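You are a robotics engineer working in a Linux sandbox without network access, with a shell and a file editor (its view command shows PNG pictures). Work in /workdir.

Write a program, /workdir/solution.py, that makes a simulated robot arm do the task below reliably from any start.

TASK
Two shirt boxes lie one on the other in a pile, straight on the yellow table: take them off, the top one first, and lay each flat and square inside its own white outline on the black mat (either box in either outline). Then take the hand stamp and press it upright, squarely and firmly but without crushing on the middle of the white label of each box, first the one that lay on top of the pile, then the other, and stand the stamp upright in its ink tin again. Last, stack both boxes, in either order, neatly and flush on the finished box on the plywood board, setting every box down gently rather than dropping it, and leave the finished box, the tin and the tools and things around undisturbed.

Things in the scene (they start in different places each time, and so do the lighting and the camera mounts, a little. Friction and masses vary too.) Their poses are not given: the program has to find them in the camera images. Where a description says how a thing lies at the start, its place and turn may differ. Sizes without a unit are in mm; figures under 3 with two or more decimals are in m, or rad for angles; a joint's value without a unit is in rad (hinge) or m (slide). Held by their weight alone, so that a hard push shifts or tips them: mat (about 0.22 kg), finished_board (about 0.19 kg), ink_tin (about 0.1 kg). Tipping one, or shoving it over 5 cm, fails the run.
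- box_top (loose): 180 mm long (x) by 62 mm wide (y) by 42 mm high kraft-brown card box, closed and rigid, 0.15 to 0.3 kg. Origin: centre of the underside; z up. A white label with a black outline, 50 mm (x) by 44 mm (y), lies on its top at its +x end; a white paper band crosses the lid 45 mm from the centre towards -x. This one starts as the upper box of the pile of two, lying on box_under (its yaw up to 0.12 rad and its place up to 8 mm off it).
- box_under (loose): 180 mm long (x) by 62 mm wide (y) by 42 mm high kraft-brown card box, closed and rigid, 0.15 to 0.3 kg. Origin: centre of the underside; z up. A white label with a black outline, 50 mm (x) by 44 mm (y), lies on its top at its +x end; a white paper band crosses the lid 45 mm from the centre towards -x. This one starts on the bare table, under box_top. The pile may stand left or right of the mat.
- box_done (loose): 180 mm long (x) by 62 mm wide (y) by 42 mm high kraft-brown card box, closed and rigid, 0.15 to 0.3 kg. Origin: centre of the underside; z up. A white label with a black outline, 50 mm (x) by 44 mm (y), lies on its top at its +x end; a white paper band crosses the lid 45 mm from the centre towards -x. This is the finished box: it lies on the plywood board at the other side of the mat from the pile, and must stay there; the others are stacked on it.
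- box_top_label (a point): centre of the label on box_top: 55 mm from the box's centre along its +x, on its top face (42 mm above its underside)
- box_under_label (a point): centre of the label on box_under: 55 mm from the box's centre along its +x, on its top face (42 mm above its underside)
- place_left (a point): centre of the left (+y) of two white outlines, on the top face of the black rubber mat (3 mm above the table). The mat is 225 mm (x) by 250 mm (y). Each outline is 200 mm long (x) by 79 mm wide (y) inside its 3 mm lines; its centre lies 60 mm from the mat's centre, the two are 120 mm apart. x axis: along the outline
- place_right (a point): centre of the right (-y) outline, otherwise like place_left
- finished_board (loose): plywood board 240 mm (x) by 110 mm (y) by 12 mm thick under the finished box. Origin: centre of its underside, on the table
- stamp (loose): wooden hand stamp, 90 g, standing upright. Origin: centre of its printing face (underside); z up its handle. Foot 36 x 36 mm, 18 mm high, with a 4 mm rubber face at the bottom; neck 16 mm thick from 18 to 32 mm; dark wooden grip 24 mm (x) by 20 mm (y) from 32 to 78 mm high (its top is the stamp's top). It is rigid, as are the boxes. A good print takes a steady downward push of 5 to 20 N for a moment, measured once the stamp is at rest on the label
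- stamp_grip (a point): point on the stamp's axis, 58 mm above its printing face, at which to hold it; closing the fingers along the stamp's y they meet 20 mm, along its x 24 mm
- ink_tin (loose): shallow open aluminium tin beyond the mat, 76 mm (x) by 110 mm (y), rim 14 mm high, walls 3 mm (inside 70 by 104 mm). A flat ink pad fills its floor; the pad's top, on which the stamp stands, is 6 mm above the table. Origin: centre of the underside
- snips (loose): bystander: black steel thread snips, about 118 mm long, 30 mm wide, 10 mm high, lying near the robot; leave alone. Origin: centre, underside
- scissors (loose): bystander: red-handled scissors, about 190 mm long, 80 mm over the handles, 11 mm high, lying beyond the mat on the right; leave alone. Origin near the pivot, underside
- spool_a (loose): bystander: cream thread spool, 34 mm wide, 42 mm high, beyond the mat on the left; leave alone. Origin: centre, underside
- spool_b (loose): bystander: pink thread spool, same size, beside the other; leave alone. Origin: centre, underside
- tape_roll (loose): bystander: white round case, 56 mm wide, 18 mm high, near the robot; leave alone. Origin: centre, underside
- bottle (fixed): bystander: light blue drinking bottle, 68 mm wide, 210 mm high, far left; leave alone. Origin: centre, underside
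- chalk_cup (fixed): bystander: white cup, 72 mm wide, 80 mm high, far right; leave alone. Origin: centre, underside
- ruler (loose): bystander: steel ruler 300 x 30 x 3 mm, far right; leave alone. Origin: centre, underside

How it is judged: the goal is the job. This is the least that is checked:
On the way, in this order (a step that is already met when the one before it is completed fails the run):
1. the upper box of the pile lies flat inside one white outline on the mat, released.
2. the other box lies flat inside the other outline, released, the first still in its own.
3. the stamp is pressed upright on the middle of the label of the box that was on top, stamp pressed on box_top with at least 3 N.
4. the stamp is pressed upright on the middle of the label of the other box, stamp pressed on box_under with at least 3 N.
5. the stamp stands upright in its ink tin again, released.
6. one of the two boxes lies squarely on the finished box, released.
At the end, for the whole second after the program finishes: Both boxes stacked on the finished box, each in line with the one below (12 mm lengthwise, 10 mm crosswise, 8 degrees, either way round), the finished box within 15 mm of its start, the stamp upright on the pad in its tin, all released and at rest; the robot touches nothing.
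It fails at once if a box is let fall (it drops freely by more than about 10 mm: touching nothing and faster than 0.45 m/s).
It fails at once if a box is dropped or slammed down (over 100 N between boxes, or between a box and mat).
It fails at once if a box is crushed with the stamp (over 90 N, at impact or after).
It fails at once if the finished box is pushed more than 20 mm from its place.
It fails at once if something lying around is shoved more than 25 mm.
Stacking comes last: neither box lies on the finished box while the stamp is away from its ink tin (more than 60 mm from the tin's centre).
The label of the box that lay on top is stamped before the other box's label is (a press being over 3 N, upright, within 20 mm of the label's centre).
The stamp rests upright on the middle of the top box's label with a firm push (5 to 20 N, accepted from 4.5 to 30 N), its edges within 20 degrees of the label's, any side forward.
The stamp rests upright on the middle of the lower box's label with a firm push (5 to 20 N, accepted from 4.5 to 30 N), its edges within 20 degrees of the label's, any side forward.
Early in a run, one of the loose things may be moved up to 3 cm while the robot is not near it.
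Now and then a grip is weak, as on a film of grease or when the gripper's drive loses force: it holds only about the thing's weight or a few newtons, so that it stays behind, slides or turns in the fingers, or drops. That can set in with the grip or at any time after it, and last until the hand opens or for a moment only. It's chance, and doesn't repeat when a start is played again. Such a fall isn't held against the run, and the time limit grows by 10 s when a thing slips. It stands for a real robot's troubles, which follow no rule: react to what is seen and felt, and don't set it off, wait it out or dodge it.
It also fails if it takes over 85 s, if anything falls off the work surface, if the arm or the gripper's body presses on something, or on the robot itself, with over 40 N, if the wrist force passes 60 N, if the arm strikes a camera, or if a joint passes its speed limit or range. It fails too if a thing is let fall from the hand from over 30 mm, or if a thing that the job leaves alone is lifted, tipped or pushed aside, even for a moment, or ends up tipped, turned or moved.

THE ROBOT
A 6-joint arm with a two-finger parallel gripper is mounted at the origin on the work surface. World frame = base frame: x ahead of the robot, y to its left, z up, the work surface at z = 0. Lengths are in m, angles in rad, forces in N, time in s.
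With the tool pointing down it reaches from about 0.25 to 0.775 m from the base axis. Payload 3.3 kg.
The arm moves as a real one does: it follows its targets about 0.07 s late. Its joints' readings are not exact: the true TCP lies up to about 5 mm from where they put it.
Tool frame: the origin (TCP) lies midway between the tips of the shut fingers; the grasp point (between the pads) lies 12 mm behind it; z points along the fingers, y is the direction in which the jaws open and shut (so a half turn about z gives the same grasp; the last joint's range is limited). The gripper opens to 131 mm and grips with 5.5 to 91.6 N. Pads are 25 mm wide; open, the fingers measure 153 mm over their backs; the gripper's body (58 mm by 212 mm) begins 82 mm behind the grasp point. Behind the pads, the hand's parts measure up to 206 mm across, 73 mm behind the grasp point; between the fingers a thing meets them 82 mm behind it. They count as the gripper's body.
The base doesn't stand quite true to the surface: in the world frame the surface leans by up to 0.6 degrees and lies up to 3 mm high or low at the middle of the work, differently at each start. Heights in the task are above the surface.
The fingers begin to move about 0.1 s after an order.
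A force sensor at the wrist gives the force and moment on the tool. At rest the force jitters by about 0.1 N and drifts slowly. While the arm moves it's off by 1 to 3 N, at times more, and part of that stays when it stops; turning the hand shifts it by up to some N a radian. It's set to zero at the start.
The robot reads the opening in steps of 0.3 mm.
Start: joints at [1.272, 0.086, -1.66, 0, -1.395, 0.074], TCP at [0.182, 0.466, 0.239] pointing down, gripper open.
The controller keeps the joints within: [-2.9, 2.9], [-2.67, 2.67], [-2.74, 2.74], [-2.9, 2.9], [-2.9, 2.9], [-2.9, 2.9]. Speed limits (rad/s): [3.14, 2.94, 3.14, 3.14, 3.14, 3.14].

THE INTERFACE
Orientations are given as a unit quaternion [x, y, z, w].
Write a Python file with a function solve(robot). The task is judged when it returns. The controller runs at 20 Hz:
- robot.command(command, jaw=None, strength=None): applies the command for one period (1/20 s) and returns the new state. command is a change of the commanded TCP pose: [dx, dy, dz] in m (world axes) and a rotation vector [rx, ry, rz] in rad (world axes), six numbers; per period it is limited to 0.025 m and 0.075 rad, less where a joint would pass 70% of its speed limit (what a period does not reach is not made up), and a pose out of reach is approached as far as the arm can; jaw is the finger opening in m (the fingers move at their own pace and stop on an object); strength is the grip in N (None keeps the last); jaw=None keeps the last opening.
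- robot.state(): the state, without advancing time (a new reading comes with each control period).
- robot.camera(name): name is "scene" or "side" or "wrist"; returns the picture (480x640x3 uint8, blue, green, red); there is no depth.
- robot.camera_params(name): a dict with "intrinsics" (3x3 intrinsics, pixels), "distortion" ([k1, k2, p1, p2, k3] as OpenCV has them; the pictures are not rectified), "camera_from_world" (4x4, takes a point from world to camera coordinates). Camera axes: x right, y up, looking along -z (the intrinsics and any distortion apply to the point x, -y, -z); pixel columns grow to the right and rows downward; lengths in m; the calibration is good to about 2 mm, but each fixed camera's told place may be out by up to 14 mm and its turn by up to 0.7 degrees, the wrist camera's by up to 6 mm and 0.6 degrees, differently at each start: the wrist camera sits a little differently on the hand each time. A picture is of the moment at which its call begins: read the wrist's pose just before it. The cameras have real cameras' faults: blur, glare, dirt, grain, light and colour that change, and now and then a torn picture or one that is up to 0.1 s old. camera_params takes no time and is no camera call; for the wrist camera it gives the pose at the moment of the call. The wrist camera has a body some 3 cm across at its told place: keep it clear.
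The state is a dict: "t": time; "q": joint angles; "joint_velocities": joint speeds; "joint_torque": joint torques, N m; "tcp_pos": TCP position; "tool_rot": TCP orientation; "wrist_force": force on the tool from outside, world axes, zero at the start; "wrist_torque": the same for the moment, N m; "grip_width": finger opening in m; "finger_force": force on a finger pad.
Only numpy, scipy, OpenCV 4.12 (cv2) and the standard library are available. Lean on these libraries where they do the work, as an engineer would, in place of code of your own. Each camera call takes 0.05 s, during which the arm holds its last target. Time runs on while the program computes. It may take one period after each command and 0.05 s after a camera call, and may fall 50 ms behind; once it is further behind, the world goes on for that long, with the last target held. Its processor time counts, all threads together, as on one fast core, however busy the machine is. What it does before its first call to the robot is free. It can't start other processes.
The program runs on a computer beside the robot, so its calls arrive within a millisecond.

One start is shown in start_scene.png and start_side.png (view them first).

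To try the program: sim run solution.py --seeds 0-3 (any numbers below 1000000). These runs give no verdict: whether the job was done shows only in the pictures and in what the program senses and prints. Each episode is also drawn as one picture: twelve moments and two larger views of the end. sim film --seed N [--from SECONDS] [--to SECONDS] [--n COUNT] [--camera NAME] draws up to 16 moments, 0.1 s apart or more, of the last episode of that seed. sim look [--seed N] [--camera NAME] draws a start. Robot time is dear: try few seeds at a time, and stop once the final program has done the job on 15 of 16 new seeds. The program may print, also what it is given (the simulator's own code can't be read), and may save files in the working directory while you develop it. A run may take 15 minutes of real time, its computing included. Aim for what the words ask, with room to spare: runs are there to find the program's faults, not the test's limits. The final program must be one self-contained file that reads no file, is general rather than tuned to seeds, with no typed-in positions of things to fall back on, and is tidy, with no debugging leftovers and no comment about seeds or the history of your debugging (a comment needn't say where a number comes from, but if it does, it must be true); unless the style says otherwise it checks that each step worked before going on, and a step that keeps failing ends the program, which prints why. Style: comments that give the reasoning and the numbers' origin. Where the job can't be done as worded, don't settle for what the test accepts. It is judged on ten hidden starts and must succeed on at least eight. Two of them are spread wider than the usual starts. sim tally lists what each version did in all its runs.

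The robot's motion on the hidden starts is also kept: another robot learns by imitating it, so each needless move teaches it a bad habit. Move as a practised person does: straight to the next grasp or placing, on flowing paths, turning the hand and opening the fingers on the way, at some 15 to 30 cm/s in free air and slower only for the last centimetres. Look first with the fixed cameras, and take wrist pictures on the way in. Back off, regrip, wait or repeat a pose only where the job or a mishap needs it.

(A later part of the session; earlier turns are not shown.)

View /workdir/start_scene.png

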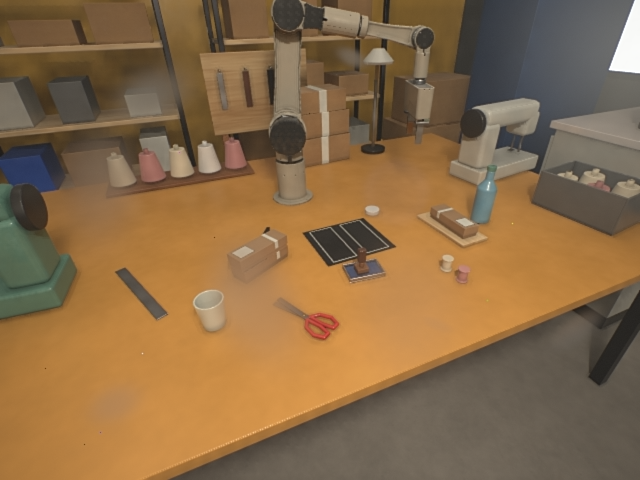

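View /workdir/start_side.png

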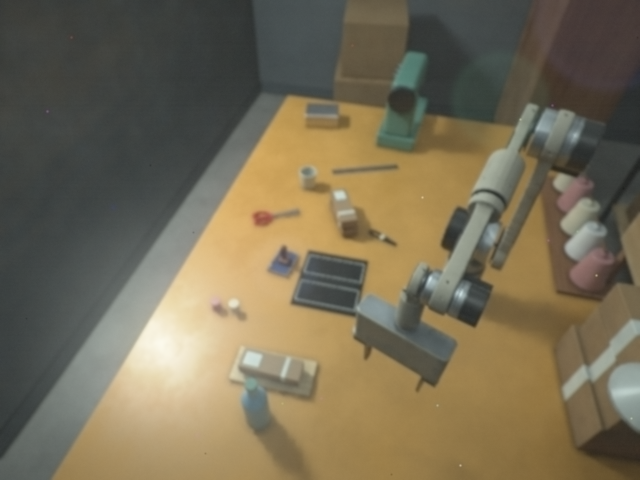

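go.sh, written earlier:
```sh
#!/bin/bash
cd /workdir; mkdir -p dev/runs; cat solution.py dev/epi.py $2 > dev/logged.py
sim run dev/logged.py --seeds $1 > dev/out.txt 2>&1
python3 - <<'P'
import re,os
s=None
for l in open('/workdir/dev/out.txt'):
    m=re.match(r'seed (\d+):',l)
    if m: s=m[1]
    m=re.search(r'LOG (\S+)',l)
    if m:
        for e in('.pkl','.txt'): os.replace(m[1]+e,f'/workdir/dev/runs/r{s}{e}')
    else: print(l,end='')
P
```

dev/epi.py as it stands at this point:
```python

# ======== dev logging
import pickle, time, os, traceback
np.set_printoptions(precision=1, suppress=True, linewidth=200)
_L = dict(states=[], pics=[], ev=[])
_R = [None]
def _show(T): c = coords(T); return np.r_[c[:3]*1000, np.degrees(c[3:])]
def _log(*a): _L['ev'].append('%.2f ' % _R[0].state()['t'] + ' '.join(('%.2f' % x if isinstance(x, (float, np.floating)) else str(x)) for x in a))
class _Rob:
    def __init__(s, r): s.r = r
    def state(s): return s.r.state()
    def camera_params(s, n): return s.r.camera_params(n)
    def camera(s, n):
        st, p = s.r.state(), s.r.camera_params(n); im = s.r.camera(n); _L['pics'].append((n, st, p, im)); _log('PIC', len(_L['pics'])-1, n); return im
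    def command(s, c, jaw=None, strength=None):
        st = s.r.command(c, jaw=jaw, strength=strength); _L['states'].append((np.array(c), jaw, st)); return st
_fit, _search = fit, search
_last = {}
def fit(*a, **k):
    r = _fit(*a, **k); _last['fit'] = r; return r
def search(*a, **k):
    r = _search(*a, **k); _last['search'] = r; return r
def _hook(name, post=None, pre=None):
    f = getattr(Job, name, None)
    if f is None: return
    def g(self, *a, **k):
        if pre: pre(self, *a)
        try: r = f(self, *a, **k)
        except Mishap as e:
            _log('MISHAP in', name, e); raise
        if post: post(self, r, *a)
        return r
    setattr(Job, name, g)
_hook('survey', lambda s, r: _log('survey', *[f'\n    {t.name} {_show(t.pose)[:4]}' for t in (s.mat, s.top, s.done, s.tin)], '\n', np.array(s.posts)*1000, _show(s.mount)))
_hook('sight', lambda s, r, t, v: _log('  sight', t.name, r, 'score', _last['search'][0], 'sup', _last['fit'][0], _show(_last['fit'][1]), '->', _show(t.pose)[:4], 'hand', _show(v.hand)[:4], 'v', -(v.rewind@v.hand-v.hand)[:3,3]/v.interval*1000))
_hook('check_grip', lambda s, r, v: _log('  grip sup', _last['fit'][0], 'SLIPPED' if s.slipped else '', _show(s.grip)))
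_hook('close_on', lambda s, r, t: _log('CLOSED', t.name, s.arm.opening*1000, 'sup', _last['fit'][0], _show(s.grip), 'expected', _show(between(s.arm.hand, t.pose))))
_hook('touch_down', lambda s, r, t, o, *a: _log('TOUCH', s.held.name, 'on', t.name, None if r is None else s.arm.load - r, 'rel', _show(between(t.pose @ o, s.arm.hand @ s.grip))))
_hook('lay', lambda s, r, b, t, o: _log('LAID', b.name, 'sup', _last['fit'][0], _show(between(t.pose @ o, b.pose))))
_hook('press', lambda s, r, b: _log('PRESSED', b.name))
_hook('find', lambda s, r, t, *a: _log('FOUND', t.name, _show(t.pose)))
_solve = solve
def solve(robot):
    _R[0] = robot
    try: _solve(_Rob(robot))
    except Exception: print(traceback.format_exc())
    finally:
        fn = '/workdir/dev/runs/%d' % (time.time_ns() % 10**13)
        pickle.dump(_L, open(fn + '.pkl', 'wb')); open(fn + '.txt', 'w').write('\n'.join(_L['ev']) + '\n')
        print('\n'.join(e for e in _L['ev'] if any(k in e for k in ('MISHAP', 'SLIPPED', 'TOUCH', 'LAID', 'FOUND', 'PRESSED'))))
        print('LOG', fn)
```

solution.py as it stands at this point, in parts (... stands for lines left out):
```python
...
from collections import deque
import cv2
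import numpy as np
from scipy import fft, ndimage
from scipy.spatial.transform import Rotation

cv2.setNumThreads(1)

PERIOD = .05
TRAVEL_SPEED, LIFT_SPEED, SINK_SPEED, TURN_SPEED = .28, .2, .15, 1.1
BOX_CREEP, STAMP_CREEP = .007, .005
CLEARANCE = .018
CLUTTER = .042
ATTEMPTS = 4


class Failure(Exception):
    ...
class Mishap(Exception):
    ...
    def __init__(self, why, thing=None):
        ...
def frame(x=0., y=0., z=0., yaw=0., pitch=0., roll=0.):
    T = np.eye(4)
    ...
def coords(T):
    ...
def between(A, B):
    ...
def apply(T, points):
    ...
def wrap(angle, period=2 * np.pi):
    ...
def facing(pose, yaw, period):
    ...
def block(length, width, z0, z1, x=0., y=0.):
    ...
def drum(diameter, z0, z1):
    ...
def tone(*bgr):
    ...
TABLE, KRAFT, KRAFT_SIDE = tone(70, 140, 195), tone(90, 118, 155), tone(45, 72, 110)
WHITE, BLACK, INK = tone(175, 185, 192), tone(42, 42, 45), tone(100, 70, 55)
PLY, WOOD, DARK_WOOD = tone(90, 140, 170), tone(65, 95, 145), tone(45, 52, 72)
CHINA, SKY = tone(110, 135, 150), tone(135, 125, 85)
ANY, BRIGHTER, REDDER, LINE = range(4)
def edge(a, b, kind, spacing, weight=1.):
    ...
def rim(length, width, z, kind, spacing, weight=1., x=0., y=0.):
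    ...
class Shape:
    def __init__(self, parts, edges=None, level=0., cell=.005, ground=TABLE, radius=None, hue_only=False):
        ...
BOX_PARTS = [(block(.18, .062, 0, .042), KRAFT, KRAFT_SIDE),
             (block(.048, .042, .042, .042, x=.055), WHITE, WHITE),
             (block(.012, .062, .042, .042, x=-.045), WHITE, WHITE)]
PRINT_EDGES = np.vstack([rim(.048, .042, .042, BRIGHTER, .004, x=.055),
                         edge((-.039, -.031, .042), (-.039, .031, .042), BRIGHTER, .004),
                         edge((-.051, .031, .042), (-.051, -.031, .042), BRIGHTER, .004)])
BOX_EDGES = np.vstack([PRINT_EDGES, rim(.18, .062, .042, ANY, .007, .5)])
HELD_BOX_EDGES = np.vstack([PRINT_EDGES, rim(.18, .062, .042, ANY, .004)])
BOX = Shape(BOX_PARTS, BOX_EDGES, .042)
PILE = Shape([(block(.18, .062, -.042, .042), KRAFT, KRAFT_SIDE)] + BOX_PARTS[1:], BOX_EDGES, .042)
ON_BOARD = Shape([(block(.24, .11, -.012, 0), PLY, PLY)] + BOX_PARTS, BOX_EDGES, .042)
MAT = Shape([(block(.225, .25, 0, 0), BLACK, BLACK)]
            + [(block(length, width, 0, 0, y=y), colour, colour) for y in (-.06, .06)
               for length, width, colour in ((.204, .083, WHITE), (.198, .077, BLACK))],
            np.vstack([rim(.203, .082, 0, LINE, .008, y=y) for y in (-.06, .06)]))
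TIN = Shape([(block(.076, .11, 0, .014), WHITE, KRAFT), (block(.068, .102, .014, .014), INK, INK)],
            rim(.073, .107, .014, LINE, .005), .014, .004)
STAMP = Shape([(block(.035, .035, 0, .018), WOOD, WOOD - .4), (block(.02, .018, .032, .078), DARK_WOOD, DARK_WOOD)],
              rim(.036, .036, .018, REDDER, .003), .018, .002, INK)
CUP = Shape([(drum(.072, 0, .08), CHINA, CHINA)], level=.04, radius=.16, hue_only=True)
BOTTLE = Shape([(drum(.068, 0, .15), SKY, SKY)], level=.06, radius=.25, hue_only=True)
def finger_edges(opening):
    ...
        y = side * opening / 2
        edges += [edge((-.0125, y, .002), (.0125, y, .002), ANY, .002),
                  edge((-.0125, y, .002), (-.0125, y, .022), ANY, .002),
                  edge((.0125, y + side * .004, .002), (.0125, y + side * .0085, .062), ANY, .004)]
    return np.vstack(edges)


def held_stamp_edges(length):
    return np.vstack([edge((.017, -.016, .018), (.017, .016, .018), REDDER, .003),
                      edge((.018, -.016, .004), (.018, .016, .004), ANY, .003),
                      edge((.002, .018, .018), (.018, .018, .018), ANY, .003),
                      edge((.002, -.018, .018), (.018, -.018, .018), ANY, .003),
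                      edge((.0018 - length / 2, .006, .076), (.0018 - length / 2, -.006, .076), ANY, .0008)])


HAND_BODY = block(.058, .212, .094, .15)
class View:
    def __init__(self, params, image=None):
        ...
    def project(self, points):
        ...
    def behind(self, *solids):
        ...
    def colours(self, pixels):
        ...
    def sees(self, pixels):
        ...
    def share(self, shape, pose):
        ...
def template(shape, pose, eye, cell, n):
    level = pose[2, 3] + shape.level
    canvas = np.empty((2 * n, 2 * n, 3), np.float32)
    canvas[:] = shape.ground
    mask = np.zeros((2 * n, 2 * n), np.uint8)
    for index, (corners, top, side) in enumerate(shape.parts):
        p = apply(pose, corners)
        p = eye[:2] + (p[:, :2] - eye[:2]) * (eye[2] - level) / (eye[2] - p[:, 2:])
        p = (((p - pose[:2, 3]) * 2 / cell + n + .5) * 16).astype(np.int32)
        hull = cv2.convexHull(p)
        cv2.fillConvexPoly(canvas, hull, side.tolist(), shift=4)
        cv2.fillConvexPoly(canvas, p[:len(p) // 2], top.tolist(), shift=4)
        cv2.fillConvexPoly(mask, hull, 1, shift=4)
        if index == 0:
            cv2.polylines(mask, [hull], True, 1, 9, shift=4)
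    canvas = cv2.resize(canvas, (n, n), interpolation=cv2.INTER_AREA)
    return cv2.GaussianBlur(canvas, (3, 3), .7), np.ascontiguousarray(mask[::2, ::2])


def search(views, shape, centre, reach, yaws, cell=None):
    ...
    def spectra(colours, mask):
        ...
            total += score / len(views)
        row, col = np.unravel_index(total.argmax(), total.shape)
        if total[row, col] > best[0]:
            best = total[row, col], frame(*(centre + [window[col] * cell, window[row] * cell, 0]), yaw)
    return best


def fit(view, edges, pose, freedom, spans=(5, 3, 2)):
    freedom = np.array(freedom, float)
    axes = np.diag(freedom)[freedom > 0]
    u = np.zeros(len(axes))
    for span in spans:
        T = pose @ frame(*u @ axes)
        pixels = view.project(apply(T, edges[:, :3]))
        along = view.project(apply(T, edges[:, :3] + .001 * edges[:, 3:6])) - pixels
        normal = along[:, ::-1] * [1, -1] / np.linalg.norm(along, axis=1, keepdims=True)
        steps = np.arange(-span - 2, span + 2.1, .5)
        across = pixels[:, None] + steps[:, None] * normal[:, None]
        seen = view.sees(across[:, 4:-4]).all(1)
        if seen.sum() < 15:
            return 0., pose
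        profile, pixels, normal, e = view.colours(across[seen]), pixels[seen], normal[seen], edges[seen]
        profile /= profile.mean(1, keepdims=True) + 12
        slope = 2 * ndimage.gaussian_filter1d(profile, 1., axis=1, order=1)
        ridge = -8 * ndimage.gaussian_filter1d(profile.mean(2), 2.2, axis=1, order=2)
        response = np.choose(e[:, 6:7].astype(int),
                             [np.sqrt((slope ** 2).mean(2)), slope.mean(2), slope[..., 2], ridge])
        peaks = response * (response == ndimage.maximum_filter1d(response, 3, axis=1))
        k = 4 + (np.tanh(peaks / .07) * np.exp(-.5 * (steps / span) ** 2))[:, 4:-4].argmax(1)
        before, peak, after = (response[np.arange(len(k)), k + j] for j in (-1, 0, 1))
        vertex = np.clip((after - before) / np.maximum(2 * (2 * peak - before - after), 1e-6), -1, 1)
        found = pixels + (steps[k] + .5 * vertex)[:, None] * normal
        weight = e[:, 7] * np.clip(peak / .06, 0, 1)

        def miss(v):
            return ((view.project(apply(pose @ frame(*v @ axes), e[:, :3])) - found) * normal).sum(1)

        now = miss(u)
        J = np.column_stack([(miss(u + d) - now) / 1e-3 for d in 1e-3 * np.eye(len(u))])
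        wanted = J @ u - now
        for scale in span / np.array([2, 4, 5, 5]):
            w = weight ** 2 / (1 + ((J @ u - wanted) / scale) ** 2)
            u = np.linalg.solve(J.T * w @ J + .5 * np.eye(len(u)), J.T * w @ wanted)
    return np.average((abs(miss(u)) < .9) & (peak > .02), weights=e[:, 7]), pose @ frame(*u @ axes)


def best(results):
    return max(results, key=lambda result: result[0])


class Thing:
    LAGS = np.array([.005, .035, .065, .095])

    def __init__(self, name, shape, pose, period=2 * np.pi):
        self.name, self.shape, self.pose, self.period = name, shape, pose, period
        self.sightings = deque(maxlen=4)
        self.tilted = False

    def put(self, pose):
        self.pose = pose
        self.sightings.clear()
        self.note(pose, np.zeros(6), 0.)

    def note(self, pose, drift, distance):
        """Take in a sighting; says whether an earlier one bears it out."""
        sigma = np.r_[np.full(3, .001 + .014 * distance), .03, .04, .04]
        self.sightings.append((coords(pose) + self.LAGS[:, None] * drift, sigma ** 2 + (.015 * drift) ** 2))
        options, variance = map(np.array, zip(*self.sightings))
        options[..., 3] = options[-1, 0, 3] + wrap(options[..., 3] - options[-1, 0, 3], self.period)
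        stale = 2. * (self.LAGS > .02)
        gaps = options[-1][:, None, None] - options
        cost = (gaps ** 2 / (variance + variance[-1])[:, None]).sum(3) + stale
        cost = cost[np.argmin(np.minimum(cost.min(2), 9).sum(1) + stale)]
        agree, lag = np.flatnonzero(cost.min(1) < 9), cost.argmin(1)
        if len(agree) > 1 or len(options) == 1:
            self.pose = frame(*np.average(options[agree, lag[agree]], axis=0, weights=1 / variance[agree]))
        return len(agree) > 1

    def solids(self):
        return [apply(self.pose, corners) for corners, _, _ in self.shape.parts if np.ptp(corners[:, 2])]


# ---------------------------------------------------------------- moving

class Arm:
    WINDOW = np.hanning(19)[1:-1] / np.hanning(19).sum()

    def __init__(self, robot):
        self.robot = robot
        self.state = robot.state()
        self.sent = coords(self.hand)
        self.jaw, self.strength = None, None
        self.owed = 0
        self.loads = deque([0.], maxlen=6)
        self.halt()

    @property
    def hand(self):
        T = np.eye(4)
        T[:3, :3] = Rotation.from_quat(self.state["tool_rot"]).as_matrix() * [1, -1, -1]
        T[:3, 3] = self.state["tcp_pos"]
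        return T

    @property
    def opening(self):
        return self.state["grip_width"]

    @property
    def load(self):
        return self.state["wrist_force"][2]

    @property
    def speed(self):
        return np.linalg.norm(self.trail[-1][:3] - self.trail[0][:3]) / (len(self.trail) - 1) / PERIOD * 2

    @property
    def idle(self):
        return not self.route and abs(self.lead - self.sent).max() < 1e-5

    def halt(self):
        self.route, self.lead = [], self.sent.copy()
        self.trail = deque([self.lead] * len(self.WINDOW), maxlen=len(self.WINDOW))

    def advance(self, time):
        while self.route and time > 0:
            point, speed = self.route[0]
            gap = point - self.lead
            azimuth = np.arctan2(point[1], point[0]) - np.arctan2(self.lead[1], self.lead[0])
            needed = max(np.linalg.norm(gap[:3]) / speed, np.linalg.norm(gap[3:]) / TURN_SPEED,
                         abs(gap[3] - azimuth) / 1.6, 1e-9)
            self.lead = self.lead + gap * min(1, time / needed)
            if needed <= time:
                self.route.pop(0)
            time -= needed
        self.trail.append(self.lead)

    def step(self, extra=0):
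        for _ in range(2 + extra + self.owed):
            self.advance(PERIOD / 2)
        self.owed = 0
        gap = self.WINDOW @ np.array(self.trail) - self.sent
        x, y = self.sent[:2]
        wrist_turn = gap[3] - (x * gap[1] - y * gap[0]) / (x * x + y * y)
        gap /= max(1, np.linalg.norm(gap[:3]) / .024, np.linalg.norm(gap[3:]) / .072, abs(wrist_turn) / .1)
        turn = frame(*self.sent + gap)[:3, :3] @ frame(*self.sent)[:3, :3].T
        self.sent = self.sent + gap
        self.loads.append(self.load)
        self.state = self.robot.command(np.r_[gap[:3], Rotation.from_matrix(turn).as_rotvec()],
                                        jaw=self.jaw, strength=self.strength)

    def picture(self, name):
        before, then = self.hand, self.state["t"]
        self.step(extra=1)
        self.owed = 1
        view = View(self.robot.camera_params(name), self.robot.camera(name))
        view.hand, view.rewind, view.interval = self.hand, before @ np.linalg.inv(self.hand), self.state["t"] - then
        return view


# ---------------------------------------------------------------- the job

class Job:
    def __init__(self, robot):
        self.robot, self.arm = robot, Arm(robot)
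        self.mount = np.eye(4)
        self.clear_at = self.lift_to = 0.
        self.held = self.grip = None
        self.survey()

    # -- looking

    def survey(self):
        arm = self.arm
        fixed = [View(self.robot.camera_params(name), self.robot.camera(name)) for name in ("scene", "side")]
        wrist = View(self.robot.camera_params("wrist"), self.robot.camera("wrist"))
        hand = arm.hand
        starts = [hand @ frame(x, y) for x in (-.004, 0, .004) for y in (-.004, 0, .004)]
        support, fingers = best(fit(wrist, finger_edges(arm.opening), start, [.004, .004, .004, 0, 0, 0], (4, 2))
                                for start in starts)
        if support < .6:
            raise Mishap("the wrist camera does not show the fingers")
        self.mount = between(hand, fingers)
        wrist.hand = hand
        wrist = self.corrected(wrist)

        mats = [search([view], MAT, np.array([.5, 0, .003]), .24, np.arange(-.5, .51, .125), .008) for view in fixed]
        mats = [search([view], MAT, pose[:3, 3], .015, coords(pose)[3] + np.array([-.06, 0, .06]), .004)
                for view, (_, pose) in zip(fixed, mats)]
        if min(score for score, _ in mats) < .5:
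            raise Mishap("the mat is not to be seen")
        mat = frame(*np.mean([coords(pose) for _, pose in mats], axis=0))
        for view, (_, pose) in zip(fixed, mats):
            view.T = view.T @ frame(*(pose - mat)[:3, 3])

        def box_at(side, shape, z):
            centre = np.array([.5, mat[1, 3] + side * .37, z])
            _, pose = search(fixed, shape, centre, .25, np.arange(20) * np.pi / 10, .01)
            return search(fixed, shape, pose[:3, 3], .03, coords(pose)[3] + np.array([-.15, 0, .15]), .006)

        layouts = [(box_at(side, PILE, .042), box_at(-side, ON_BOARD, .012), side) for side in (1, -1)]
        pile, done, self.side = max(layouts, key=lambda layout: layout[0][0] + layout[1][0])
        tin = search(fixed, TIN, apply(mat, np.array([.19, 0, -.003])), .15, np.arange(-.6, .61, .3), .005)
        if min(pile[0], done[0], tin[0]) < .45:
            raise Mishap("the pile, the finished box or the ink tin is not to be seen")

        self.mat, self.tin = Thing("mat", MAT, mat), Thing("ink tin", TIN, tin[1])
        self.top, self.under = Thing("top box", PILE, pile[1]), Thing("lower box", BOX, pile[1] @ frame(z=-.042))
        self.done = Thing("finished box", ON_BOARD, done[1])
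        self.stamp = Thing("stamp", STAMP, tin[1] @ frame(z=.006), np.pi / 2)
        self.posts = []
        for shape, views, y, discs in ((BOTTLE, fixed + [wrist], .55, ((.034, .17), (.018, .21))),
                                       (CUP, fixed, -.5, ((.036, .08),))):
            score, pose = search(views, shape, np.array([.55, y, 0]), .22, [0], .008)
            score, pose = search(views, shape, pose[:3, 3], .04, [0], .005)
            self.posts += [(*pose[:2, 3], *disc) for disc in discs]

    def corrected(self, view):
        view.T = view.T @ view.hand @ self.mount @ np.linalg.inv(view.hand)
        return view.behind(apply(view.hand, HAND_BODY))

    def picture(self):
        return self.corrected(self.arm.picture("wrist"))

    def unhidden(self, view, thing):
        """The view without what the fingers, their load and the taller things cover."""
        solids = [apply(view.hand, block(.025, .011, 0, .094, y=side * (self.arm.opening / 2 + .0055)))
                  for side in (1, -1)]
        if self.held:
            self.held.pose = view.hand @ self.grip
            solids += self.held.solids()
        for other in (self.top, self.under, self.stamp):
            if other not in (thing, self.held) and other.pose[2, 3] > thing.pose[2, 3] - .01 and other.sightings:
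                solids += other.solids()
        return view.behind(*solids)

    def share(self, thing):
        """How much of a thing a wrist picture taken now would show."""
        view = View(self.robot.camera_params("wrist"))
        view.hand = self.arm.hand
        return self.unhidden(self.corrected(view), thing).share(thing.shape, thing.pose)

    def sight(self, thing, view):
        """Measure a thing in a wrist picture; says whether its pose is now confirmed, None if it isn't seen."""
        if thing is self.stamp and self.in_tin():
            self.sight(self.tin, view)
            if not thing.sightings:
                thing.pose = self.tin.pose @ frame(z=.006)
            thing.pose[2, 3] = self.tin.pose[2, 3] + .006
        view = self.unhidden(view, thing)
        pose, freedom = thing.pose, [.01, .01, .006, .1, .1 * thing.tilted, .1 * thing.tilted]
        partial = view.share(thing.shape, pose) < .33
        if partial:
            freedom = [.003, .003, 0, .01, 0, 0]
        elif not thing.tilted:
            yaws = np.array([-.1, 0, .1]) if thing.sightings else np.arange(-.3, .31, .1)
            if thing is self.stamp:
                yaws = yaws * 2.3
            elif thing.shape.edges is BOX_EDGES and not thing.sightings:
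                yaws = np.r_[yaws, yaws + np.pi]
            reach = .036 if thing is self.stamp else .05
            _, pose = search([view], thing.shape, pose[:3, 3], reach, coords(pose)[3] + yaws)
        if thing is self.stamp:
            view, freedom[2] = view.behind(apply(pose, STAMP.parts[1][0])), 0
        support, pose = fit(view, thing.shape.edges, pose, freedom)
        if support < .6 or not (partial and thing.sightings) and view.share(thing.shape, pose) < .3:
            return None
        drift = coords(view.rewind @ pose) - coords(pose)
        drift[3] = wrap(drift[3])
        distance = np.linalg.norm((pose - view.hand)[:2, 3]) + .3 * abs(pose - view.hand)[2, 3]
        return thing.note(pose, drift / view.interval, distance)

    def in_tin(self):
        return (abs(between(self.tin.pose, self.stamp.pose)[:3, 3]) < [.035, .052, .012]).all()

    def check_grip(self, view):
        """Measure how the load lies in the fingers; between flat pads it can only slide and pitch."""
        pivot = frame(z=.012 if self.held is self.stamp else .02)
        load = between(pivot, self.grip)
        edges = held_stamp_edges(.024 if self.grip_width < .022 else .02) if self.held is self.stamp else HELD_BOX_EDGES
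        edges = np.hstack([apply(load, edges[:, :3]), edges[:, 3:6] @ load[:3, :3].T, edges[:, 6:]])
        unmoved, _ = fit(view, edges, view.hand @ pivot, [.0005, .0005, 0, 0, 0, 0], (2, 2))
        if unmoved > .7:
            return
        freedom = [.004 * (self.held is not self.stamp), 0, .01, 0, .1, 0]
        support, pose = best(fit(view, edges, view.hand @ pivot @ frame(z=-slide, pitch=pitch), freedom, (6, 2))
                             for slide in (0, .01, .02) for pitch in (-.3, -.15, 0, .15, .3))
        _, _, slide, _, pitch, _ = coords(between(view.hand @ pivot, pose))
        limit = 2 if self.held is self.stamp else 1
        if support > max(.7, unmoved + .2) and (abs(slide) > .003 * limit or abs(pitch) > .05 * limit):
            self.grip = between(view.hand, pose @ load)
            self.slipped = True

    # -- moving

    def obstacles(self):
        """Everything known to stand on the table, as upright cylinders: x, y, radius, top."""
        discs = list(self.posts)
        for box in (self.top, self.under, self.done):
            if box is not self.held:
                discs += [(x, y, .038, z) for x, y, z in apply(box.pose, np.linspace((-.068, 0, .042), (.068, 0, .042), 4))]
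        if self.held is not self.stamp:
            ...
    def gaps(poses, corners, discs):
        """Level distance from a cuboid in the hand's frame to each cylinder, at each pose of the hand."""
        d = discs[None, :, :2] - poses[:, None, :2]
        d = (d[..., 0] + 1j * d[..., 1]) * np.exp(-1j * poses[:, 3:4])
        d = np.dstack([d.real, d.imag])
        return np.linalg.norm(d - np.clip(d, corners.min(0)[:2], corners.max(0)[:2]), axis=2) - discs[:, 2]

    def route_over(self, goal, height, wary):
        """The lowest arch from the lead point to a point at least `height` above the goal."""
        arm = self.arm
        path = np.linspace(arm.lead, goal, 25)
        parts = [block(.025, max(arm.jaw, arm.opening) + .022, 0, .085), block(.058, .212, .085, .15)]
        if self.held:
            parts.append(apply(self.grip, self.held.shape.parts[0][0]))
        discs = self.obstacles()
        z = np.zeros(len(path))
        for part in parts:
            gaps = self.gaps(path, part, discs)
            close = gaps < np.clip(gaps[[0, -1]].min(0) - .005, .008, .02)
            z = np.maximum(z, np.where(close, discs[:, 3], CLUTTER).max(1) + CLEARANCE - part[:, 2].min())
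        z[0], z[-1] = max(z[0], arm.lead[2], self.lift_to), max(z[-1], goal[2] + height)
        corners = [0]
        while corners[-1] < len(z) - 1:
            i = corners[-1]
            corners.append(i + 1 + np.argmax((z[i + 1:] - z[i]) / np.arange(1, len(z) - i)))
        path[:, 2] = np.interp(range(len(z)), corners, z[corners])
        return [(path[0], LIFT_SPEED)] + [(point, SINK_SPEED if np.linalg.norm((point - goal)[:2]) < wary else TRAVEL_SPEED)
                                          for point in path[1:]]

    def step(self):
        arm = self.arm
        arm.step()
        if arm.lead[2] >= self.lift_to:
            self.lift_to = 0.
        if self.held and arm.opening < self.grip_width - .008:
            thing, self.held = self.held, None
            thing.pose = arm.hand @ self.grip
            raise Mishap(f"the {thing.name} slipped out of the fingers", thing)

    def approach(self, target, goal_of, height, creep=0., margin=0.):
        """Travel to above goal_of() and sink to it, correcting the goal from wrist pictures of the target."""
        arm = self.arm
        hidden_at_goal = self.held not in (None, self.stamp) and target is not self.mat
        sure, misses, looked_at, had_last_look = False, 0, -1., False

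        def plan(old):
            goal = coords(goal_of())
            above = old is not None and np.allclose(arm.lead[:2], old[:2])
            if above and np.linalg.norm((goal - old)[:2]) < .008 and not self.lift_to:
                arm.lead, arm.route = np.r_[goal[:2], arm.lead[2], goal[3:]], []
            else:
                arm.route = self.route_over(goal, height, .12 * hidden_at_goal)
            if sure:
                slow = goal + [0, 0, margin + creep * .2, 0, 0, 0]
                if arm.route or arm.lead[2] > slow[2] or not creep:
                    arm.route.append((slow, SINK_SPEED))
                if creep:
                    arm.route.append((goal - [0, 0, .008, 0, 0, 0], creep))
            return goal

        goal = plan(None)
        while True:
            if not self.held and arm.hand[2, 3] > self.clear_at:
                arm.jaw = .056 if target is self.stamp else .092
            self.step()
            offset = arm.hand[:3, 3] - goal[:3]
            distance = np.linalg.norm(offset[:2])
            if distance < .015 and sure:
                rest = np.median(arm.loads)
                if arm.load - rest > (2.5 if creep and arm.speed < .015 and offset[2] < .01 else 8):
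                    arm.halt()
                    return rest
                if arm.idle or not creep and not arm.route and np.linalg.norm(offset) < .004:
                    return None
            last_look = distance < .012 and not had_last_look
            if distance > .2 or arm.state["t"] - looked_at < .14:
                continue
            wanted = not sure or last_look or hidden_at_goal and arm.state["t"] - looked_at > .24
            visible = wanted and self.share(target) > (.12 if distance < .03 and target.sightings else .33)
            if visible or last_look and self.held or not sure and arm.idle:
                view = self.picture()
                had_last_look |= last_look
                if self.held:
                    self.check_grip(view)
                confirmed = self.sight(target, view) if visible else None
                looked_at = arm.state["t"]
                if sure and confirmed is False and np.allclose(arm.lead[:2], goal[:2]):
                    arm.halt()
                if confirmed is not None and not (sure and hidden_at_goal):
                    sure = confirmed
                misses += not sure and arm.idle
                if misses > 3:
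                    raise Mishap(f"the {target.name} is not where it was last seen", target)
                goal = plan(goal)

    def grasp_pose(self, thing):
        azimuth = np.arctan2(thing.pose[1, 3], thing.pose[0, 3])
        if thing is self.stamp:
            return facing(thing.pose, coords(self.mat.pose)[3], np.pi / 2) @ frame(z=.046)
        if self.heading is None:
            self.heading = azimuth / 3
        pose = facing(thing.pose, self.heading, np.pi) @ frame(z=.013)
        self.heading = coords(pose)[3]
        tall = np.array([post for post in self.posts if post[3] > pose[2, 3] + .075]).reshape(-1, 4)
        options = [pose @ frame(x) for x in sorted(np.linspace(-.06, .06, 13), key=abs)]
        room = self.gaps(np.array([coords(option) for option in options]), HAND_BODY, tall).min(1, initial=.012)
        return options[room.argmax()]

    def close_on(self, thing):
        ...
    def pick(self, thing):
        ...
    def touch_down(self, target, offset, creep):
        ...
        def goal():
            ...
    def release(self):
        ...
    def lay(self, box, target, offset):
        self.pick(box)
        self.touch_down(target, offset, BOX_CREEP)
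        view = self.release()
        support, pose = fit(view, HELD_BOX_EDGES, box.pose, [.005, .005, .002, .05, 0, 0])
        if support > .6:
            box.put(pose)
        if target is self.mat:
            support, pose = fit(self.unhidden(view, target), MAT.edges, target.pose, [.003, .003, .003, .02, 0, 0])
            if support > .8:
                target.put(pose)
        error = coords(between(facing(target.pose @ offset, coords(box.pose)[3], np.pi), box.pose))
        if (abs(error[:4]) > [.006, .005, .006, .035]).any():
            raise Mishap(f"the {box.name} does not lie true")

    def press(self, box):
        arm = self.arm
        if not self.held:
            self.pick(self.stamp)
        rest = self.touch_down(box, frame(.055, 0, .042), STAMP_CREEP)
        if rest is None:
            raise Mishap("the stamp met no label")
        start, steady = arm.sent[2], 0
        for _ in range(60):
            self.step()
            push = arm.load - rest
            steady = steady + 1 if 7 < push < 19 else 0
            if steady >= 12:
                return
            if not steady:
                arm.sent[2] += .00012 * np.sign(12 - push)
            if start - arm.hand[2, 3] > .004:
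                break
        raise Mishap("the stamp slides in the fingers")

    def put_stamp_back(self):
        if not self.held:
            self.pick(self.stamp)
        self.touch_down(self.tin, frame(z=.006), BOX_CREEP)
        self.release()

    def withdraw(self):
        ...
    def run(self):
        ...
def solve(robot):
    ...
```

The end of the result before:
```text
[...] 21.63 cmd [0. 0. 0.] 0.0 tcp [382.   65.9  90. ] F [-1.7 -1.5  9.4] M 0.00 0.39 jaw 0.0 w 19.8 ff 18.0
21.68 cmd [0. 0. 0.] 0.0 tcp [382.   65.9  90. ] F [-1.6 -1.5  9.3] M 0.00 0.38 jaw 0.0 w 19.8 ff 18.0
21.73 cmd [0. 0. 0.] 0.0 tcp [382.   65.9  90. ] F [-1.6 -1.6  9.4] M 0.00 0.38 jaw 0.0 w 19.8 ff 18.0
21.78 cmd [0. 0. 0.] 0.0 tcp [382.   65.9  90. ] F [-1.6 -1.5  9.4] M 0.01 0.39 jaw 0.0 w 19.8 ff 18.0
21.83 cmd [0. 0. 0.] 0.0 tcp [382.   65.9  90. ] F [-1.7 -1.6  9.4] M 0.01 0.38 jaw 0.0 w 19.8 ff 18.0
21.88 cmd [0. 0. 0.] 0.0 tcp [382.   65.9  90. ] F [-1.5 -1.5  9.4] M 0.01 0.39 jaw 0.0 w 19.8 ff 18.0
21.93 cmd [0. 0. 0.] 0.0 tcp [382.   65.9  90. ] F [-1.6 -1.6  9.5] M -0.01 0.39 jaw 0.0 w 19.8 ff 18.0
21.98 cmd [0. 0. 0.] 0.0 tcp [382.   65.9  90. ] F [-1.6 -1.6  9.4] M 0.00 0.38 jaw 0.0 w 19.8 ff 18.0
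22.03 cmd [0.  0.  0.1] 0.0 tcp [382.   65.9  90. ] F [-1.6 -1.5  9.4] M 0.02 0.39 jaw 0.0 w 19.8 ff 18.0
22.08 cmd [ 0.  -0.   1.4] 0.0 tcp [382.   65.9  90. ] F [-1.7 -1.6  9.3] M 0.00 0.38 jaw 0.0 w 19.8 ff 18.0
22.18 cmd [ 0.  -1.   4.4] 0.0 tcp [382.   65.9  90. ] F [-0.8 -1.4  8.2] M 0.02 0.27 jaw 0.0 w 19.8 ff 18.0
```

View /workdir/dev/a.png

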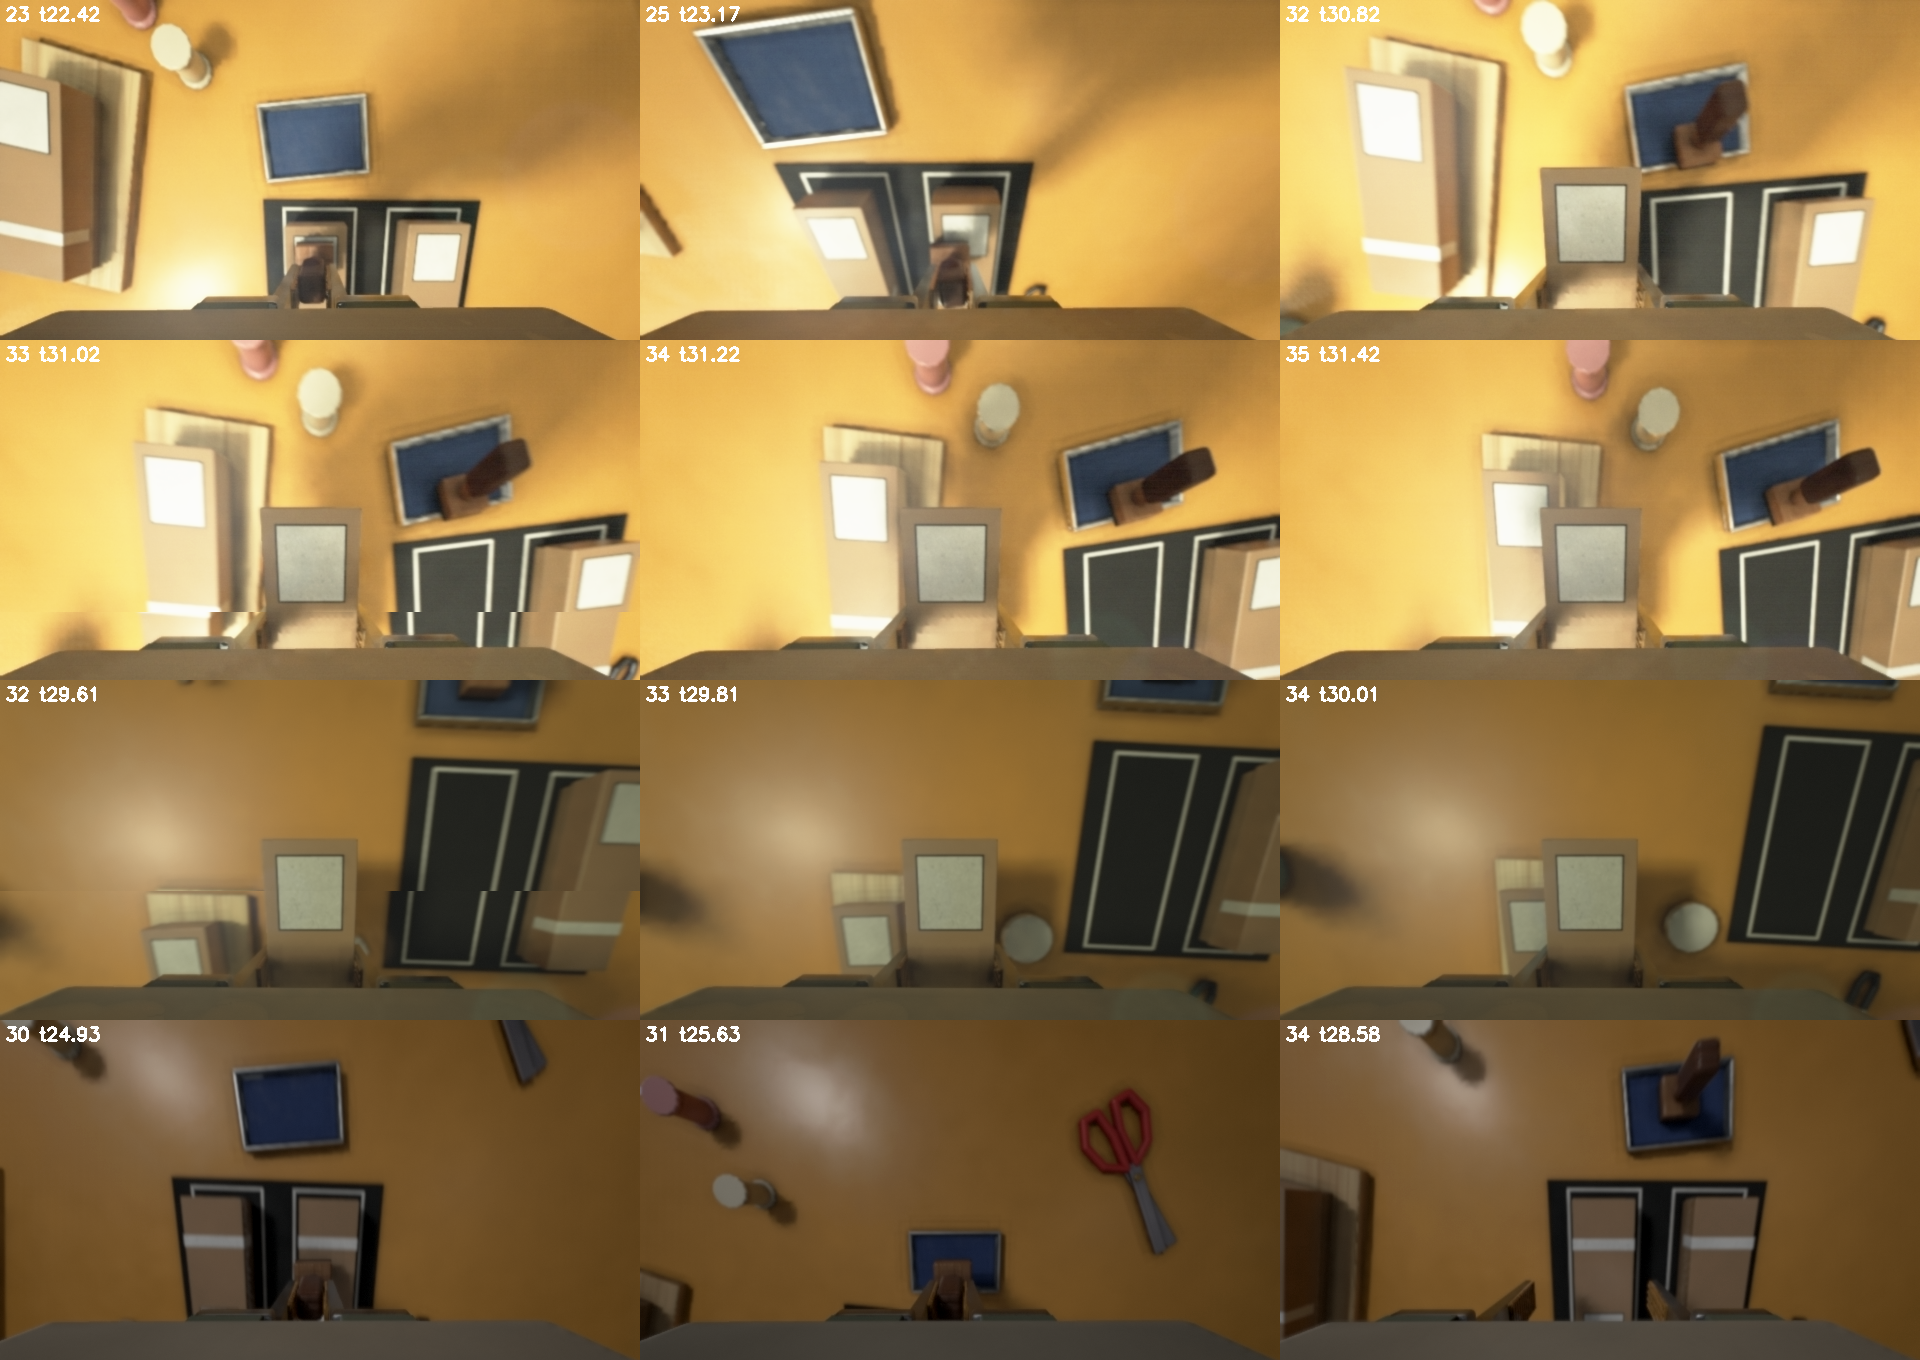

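```bash
cd /workdir; python3 - <<'E'
s=open('solution.py').read()
def rep(a,b,new):
    global s
    i=s.index(a); j=s.index(b,i) if b else len(s); s=s[:i]+new+s[j:]
def sub(a,b):
    global s
    assert a in s,a
    s=s.replace(a,b)
rep("def held_stamp_edges","HAND_BODY",'''FOOT_FRONT = edge((.018, .016, .004), (.018, -.016, .004), BRIGHTER, .0015)
''')
sub("BOX = Shape(BOX_PARTS, BOX_EDGES, .042)\n","BOX = Shape(BOX_PARTS, BOX_EDGES, .042, ground=None)\nON_TABLE = Shape(BOX_PARTS, BOX_EDGES, .042)\nON_MAT = Shape(BOX_PARTS, BOX_EDGES, .042, ground=BLACK)\n")
sub("canvas[:] = shape.ground","canvas[:] = shape.parts[0][1] if shape.ground is None else shape.ground")
sub("if index == 0:","if index == 0 and shape.ground is not None:")
sub('Thing("lower box", BOX,','Thing("lower box", ON_TABLE,')
sub('''    return np.average((abs(miss(u)) < .9) & (peak > .02), weights=e[:, 7]), pose @ frame(*u @ axes)
''','''    good, lengthwise = (abs(miss(u)) < .9) & (peak > .02), abs(e[:, 3]) > abs(e[:, 4])
    support = min(np.average(good[group], weights=e[group, 7]) for group in (lengthwise, ~lengthwise) if group.any())
    return support, pose @ frame(*u @ axes)
''')
sub("        if support < .6:\n            raise Mishap(\"the wrist","        if support < .5:\n            raise Mishap(\"the wrist")
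rep("    def sight(self","        drift = coords",'''    def measure(self, thing, view):
        """A thing's pose in a wrist picture, and the share of its edges that support it."""
        view = self.unhidden(view, thing)
        starts, freedom = [thing.pose], [.01, .01, .006, .1, .1 * thing.tilted, .1 * thing.tilted]
        partial = thing.sightings and view.share(thing.shape, thing.pose) < .33
        if partial:
            freedom = [.003, .003, 0, .01, 0, 0]
        elif not thing.tilted:
            yaws = np.array([-.1, 0, .1]) if thing.sightings else np.arange(-.3, .31, .1)
            if thing is self.stamp:
                yaws = yaws * 2.3
            elif thing.shape.edges is BOX_EDGES and not thing.sightings:
                yaws = np.r_[yaws, yaws + np.pi]
            reach = .036 if thing is self.stamp else .05
            _, pose = search([view], thing.shape, thing.pose[:3, 3], reach, coords(thing.pose)[3] + yaws)
            starts = starts[:len(thing.sightings)] + [pose]
        if thing is self.stamp:
            view, freedom[2] = view.behind(apply(starts[-1], STAMP.parts[1][0])), 0
        support, pose = best(fit(view, thing.shape.edges, start, freedom) for start in starts)
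        return support * (partial or view.share(thing.shape, pose) > .3), pose

    def sight(self, thing, view):
        """Update a thing from a wrist picture; says whether its pose is now confirmed, None if it isn't seen."""
        if thing is self.stamp and self.in_tin():
            self.sight(self.tin, view)
            if not thing.sightings:
                thing.pose = self.tin.pose @ frame(z=.006)
            thing.pose[2, 3] = self.tin.pose[2, 3] + .006
        support, pose = self.measure(thing, view)
        if support < .55:
            return None
''')
sub("spans=(5, 3, 2)","spans=(8, 4, 2)")
rep("    def check_grip","    # -- moving",'''    def check_grip(self, view):
        """Measure how the load lies in the fingers; between flat pads it can only slide and pitch."""
        pivot = frame(z=.012 if self.held is self.stamp else .02)
        load = between(pivot, self.grip)
        edges = FOOT_FRONT if self.held is self.stamp else HELD_BOX_EDGES
        edges = np.hstack([apply(load, edges[:, :3]), edges[:, 3:6] @ load[:3, :3].T, edges[:, 6:]])
        pivot = view.hand @ pivot
        if self.held is self.stamp:
            unmoved, pose = fit(view, edges, pivot, [0, 0, 0, 0, .03, 0], (3, 2))
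            support, pose = fit(view, edges, pivot, [0, 0, 0, 0, .2, 0], (16, 4, 2))
        else:
            unmoved, _ = fit(view, edges, pivot, [.0005, .0005, 0, 0, 0, 0], (2, 2))
            if unmoved > .6:
                return
            support, pose = best(fit(view, edges, pivot @ frame(z=-slide, pitch=pitch), [.004, 0, .01, 0, .1, 0], (6, 3, 2))
                                 for slide in (0, .01, .02) for pitch in (-.3, -.15, 0, .15, .3))
        _, _, slide, _, pitch, _ = coords(between(pivot, pose))
        if support > max(.65, unmoved + .3) and (abs(slide) > .003 or abs(pitch) > .06):
            self.grip = between(view.hand, pose @ load)
            self.slipped = True

''')
rep("    def route_over","        parts = [block(.025, max",'''    def route_over(self, goal, height, via=None):
        """The lowest arch from the lead point to a point at least `height` above the goal."""
        arm = self.arm
        path = np.linspace(arm.lead, goal, 25)
        if via is not None:
            path = np.vstack([np.linspace(arm.lead, via, 17), np.linspace(via, goal, 9)[1:]])
''')
rep("        return [(path[0], LIFT_SPEED)]","    def step(self):\n        arm = self.arm",'''        return [(path[0], LIFT_SPEED)] + [(point, TRAVEL_SPEED) for point in path[1:]]

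    def viewpoint(self, goal):
        """Where a box on its way to the goal is beside it, and neither it nor the hand hides what lies there."""
        gap = (goal - self.arm.lead)[:2]
        bearing = np.clip(wrap(np.arctan2(gap[1], gap[0]) - goal[3]), -1.45, 1.45) + goal[3]
        return goal - .11 * np.array([np.cos(bearing), np.sin(bearing), 0, 0, 0, 0])

''')
rep("    def approach(self","    def grasp_pose",'''    def approach(self, target, goal_of, height, creep=0., margin=0.):
        """Travel to above goal_of() and sink to it, correcting the goal from wrist pictures of the target."""
        arm = self.arm
        covered = self.held not in (None, self.stamp) and target is not self.mat
        sure, misses, looked_at, had_last_look = False, 0, -1., False
        via = self.viewpoint(coords(goal_of())) if covered else None

        def plan(old):
            goal = coords(goal_of())
            above = old is not None and np.allclose(arm.lead[:2], old[:2])
            if above and np.linalg.norm((goal - old)[:2]) < .008 and not self.lift_to:
                arm.lead, arm.route = np.r_[goal[:2], arm.lead[2], goal[3:]], []
            elif covered and not sure:
                arm.route = self.route_over(goal, height, via)[:17]
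            else:
                arm.route = self.route_over(goal, height)
                if covered:
                    arm.route = [(point, min(speed, .18)) for point, speed in arm.route]
            if sure:
                slow = goal + [0, 0, margin + creep * .2, 0, 0, 0]
                if arm.route or arm.lead[2] > slow[2] or not creep:
                    arm.route.append((slow, SINK_SPEED))
                if creep:
                    arm.route.append((goal - [0, 0, .008, 0, 0, 0], creep))
            return goal

        goal = plan(None)
        while True:
            if not self.held and arm.hand[2, 3] > self.clear_at:
                arm.jaw = .056 if target is self.stamp else .092
            self.step()
            offset = arm.hand[:3, 3] - goal[:3]
            distance = np.linalg.norm(offset[:2])
            if distance < .015 and sure:
                rest = np.median(arm.loads)
                if arm.load - rest > (2.5 if creep and arm.speed < .015 and offset[2] < .01 else 8):
                    arm.halt()
                    return rest
                if arm.idle or not creep and not arm.route and np.linalg.norm(offset) < .004:
                    return None
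            last_look = distance < .012 and not had_last_look
            if distance > .2 or arm.state["t"] - looked_at < .14 or self.lift_to and arm.speed < .05:
                continue
            wanted = not sure or last_look or covered and arm.state["t"] - looked_at > .24
            visible = wanted and self.share(target) > (.12 if distance < .03 and target.sightings else .33)
            if visible or last_look and self.held or not sure and arm.idle:
                view = self.picture()
                had_last_look |= last_look
                if self.held and (self.held is not self.stamp or last_look and target is not self.tin):
                    self.check_grip(view)
                confirmed = self.sight(target, view) if visible else None
                looked_at = arm.state["t"]
                if sure and confirmed is False and np.allclose(arm.lead[:2], goal[:2]):
                    arm.halt()
                if confirmed is not None and not (sure and covered):
                    sure = confirmed
                misses += not sure and arm.idle
                if misses > 3:
                    raise Mishap(f"the {target.name} is not where it was last seen", target)
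                goal = plan(goal)

''')
sub('''        self.state = self.robot.command(np.r_[gap[:3], Rotation.from_matrix(turn).as_rotvec()],
                                        jaw=self.jaw, strength=self.strength)
''','''        self.state = self.robot.command(np.r_[gap[:3], Rotation.from_matrix(turn).as_rotvec()],
                                        jaw=self.jaw, strength=self.strength)
        self.calm = self.calm + 1 if (abs(gap) < [.001, .001, .001, .002, .002, .002]).all() else 0
        error = coords(self.hand) - self.sent
        if self.calm > 3 and (abs(error) > [.003, .003, .005, .012, .012, .012]).any():
            self.sent, self.calm = self.sent + error, 0
''')
sub("        self.owed = 0\n        self.loads","        self.owed = self.calm = 0\n        self.loads")
sub('''        view = self.release()
''','''        view = self.release()
        box.shape = ON_MAT if target is self.mat else BOX
''')
rep("        start, steady = arm.sent","    def put_stamp_back",'''        start, steady = arm.hand[2, 3], 0
        for _ in range(50):
            self.step()
            push = arm.load - rest
            steady = steady + 1 if 7 < push < 19 else 0
            if steady >= 12:
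                return
            if not steady:
                arm.route = [(arm.lead + [0, 0, .0002 * np.sign(12 - push), 0, 0, 0], LIFT_SPEED)]
            if start - arm.hand[2, 3] > .004:
                break
        raise Mishap("the stamp slides in the fingers")

''')
sub("BOX_CREEP, STAMP_CREEP = .007, .005","BOX_CREEP, STAMP_CREEP = .007, .006")
open('solution.py','w').write(s)

e=open('dev/epi.py').read()
e=e.replace("_solve = solve",'''_L['snap'] = []
def _snap(s, t, v):
    names = {id(v): k for k, v in globals().items() if isinstance(v, Shape)}
    _L['snap'].append(dict(pic=len(_L['pics'])-1, who=[k for k in ('mat','tin','top','under','done','stamp') if getattr(s,k) is t][0],
        things={k: (getattr(s,k).pose.copy(), names[id(getattr(s,k).shape)], len(getattr(s,k).sightings), getattr(s,k).tilted) for k in ('mat','tin','top','under','done','stamp')},
        held=[k for k in ('top','under','stamp') if getattr(s,k) is s.held], grip=s.grip, mount=s.mount, hand=v.hand, rewind=v.rewind, interval=v.interval))
_hook('measure', lambda s, r, t, v: (_last.__setitem__('m', r), _L['snap'][-1].update(result=r)), _snap)
_solve = solve''').replace("'sup', _last['fit'][0], _show(_last['fit'][1]), '->'","'sup', _last['m'][0], _show(_last['m'][1]), '->'")
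open('dev/epi.py','w').write(e)
E
time dev/go.sh 0-3
```

```text
seed 0: ran (42.41 s, 0.91 s of it while the program computed)
  peaks (forces smoothed over 0.04 s; joint_speed as a share of its limit): {'wrist_N': 16.12, 'joint_speed': 0.31}
  printed:
    7.46   grip sup 0.00 SLIPPED [  2.6   0.5 -18.6   0.1  -2.3  -0. ]
    8.06   grip sup 0.94 SLIPPED [  2.6   0.5 -18.6   0.1  -2.3  -0. ]
    9.96 TOUCH top box on mat 4.06 rel [ 0.   0.3 -1.5 -0.  -0.   0. ]
    10.21 LAID top box sup 1.00 [-2.4  1.4  3.9  0.3  0.  -0. ]
    17.36 TOUCH lower box on mat 11.00 rel [ 0.2  0.3 -0.4 -0.  -0.1  0. ]
    17.61 LAID lower box sup 1.00 [ 0.5 -0.9 -0.9 -0.   0.  -0. ]
    22.26 TOUCH stamp on top box 5.40 rel [ 0.3  0.1 -2.3  0.  -0.1 -0. ]
    22.86 PRESSED top box
    24.46 TOUCH stamp on lower box 7.64 rel [ 0.3  0.2  0.6 -0.  -0.1  0. ]
    25.06 PRESSED lower box
    27.06 TOUCH stamp on ink tin 6.40 rel [ 0.3  0.3  0.1 -0.  -0.1  0. ]
    33.46 TOUCH top box on finished box 6.24 rel [-0.1  0.4 -3.4  0.  -0.1 -0. ]
    33.71 LAID top box sup 0.94 [-0.1  0.6 -4.3 -0.2  0.  -0. ]
    40.16 TOUCH lower box on top box 10.25 rel [ 0.   0.3 -0.2  0.  -0.1  0. ]
    40.41 LAID lower box sup 0.91 [-0.   0.4 -1.6 -0.2  0.  -0. ]
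seed 1: ran (39.52 s, 0.32 s of it while the program computed)
  peaks (forces smoothed over 0.04 s; joint_speed as a share of its limit): {'wrist_N': 11.21, 'joint_speed': 0.5}
  printed:
    8.77 TOUCH top box on mat 4.58 rel [   0.6    0.2    0.2 -180.     0.1   -0. ]
    9.02 LAID top box sup 1.00 [  1.1  -0.3   0.4 179.9  -0.   -0. ]
    16.82 TOUCH lower box on mat 2.90 rel [   0.3    0.5   -2.3 -180.     0.1   -0. ]
    17.07 LAID lower box sup 1.00 [   1.5    0.4   -1.4 -179.8   -0.    -0. ]
    21.47 TOUCH stamp on top box 8.70 rel [  -0.2   -0.4   -1.1 -179.9   -0.1   -0. ]
    22.07 PRESSED top box
    23.57 TOUCH stamp on lower box 7.33 rel [ -0.3   0.5   0.9 180.   -0.1  -0. ]
    24.17 PRESSED lower box
    26.37 TOUCH stamp on ink tin 3.14 rel [ 0.2 -0.  -0.6  0.  -0.1 -0. ]
    31.72 TOUCH top box on finished box 8.85 rel [   0.1    0.2   -1.7 -180.     0.1    0. ]
    31.97 LAID top box sup 0.93 [ -0.    0.3  -1.7 180.   -0.    0. ]
    37.27 TOUCH lower box on top box 6.07 rel [-0.  -0.3 -0.6 -0.   0.1 -0. ]
    37.52 LAID lower box sup 0.93 [ 0.2 -0.2 -1.   0.1  0.  -0. ]
seed 2: ran (27.22 s, 0.53 s of it while the program computed)
  peaks (forces smoothed over 0.04 s; joint_speed as a share of its limit): {'wrist_N': 11.38, 'joint_speed': 0.44}
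  printed:
    Stopped: the stamp slides in the fingers
    8.97 TOUCH top box on mat 11.26 rel [ 0.2  0.2 -1.5  0.  -0.1 -0. ]
    9.22 LAID top box sup 1.00 [-0.3 -1.3 -0.9  0.5 -0.   0. ]
    14.47   grip sup 0.11 SLIPPED [ 3.8 -0.  -9.3 -0.   0.2 -0. ]
    15.52 TOUCH lower box on mat 3.68 rel [ 0.5  0.1 -0.4  0.  -0.1 -0. ]
    15.77 LAID lower box sup 0.00 [ 0.5  0.6 -1.7 -0.1  0.   0. ]
    21.02 TOUCH stamp on top box 7.27 rel [ 0.2  0.1 -0.4  0.  -0.1 -0. ]
    21.62 PRESSED top box
    23.32 TOUCH stamp on lower box 3.55 rel [ 0.2  0.  -0.3  0.  -0.1 -0. ]
    25.82 MISHAP in press the stamp slides in the fingers
seed 3: stopped at 85.00 s: out of time (85.0 s, 0.39 s of it while the program computed)
  peaks (forces smoothed over 0.04 s; joint_speed as a share of its limit): {'wrist_N': 4.58, 'joint_speed': 0.25}
  printed:
    
seed 0 drawn, picture: /workdir/pics/film_24_0.png
seed 1 drawn, picture: /workdir/pics/film_24_1.png
seed 2 drawn, picture: /workdir/pics/film_24_2.png
seed 3 drawn, picture: /workdir/pics/film_24_3.png
4 run

real	2m49.529s
user	0m0.110s
sys	0m0.045s
```

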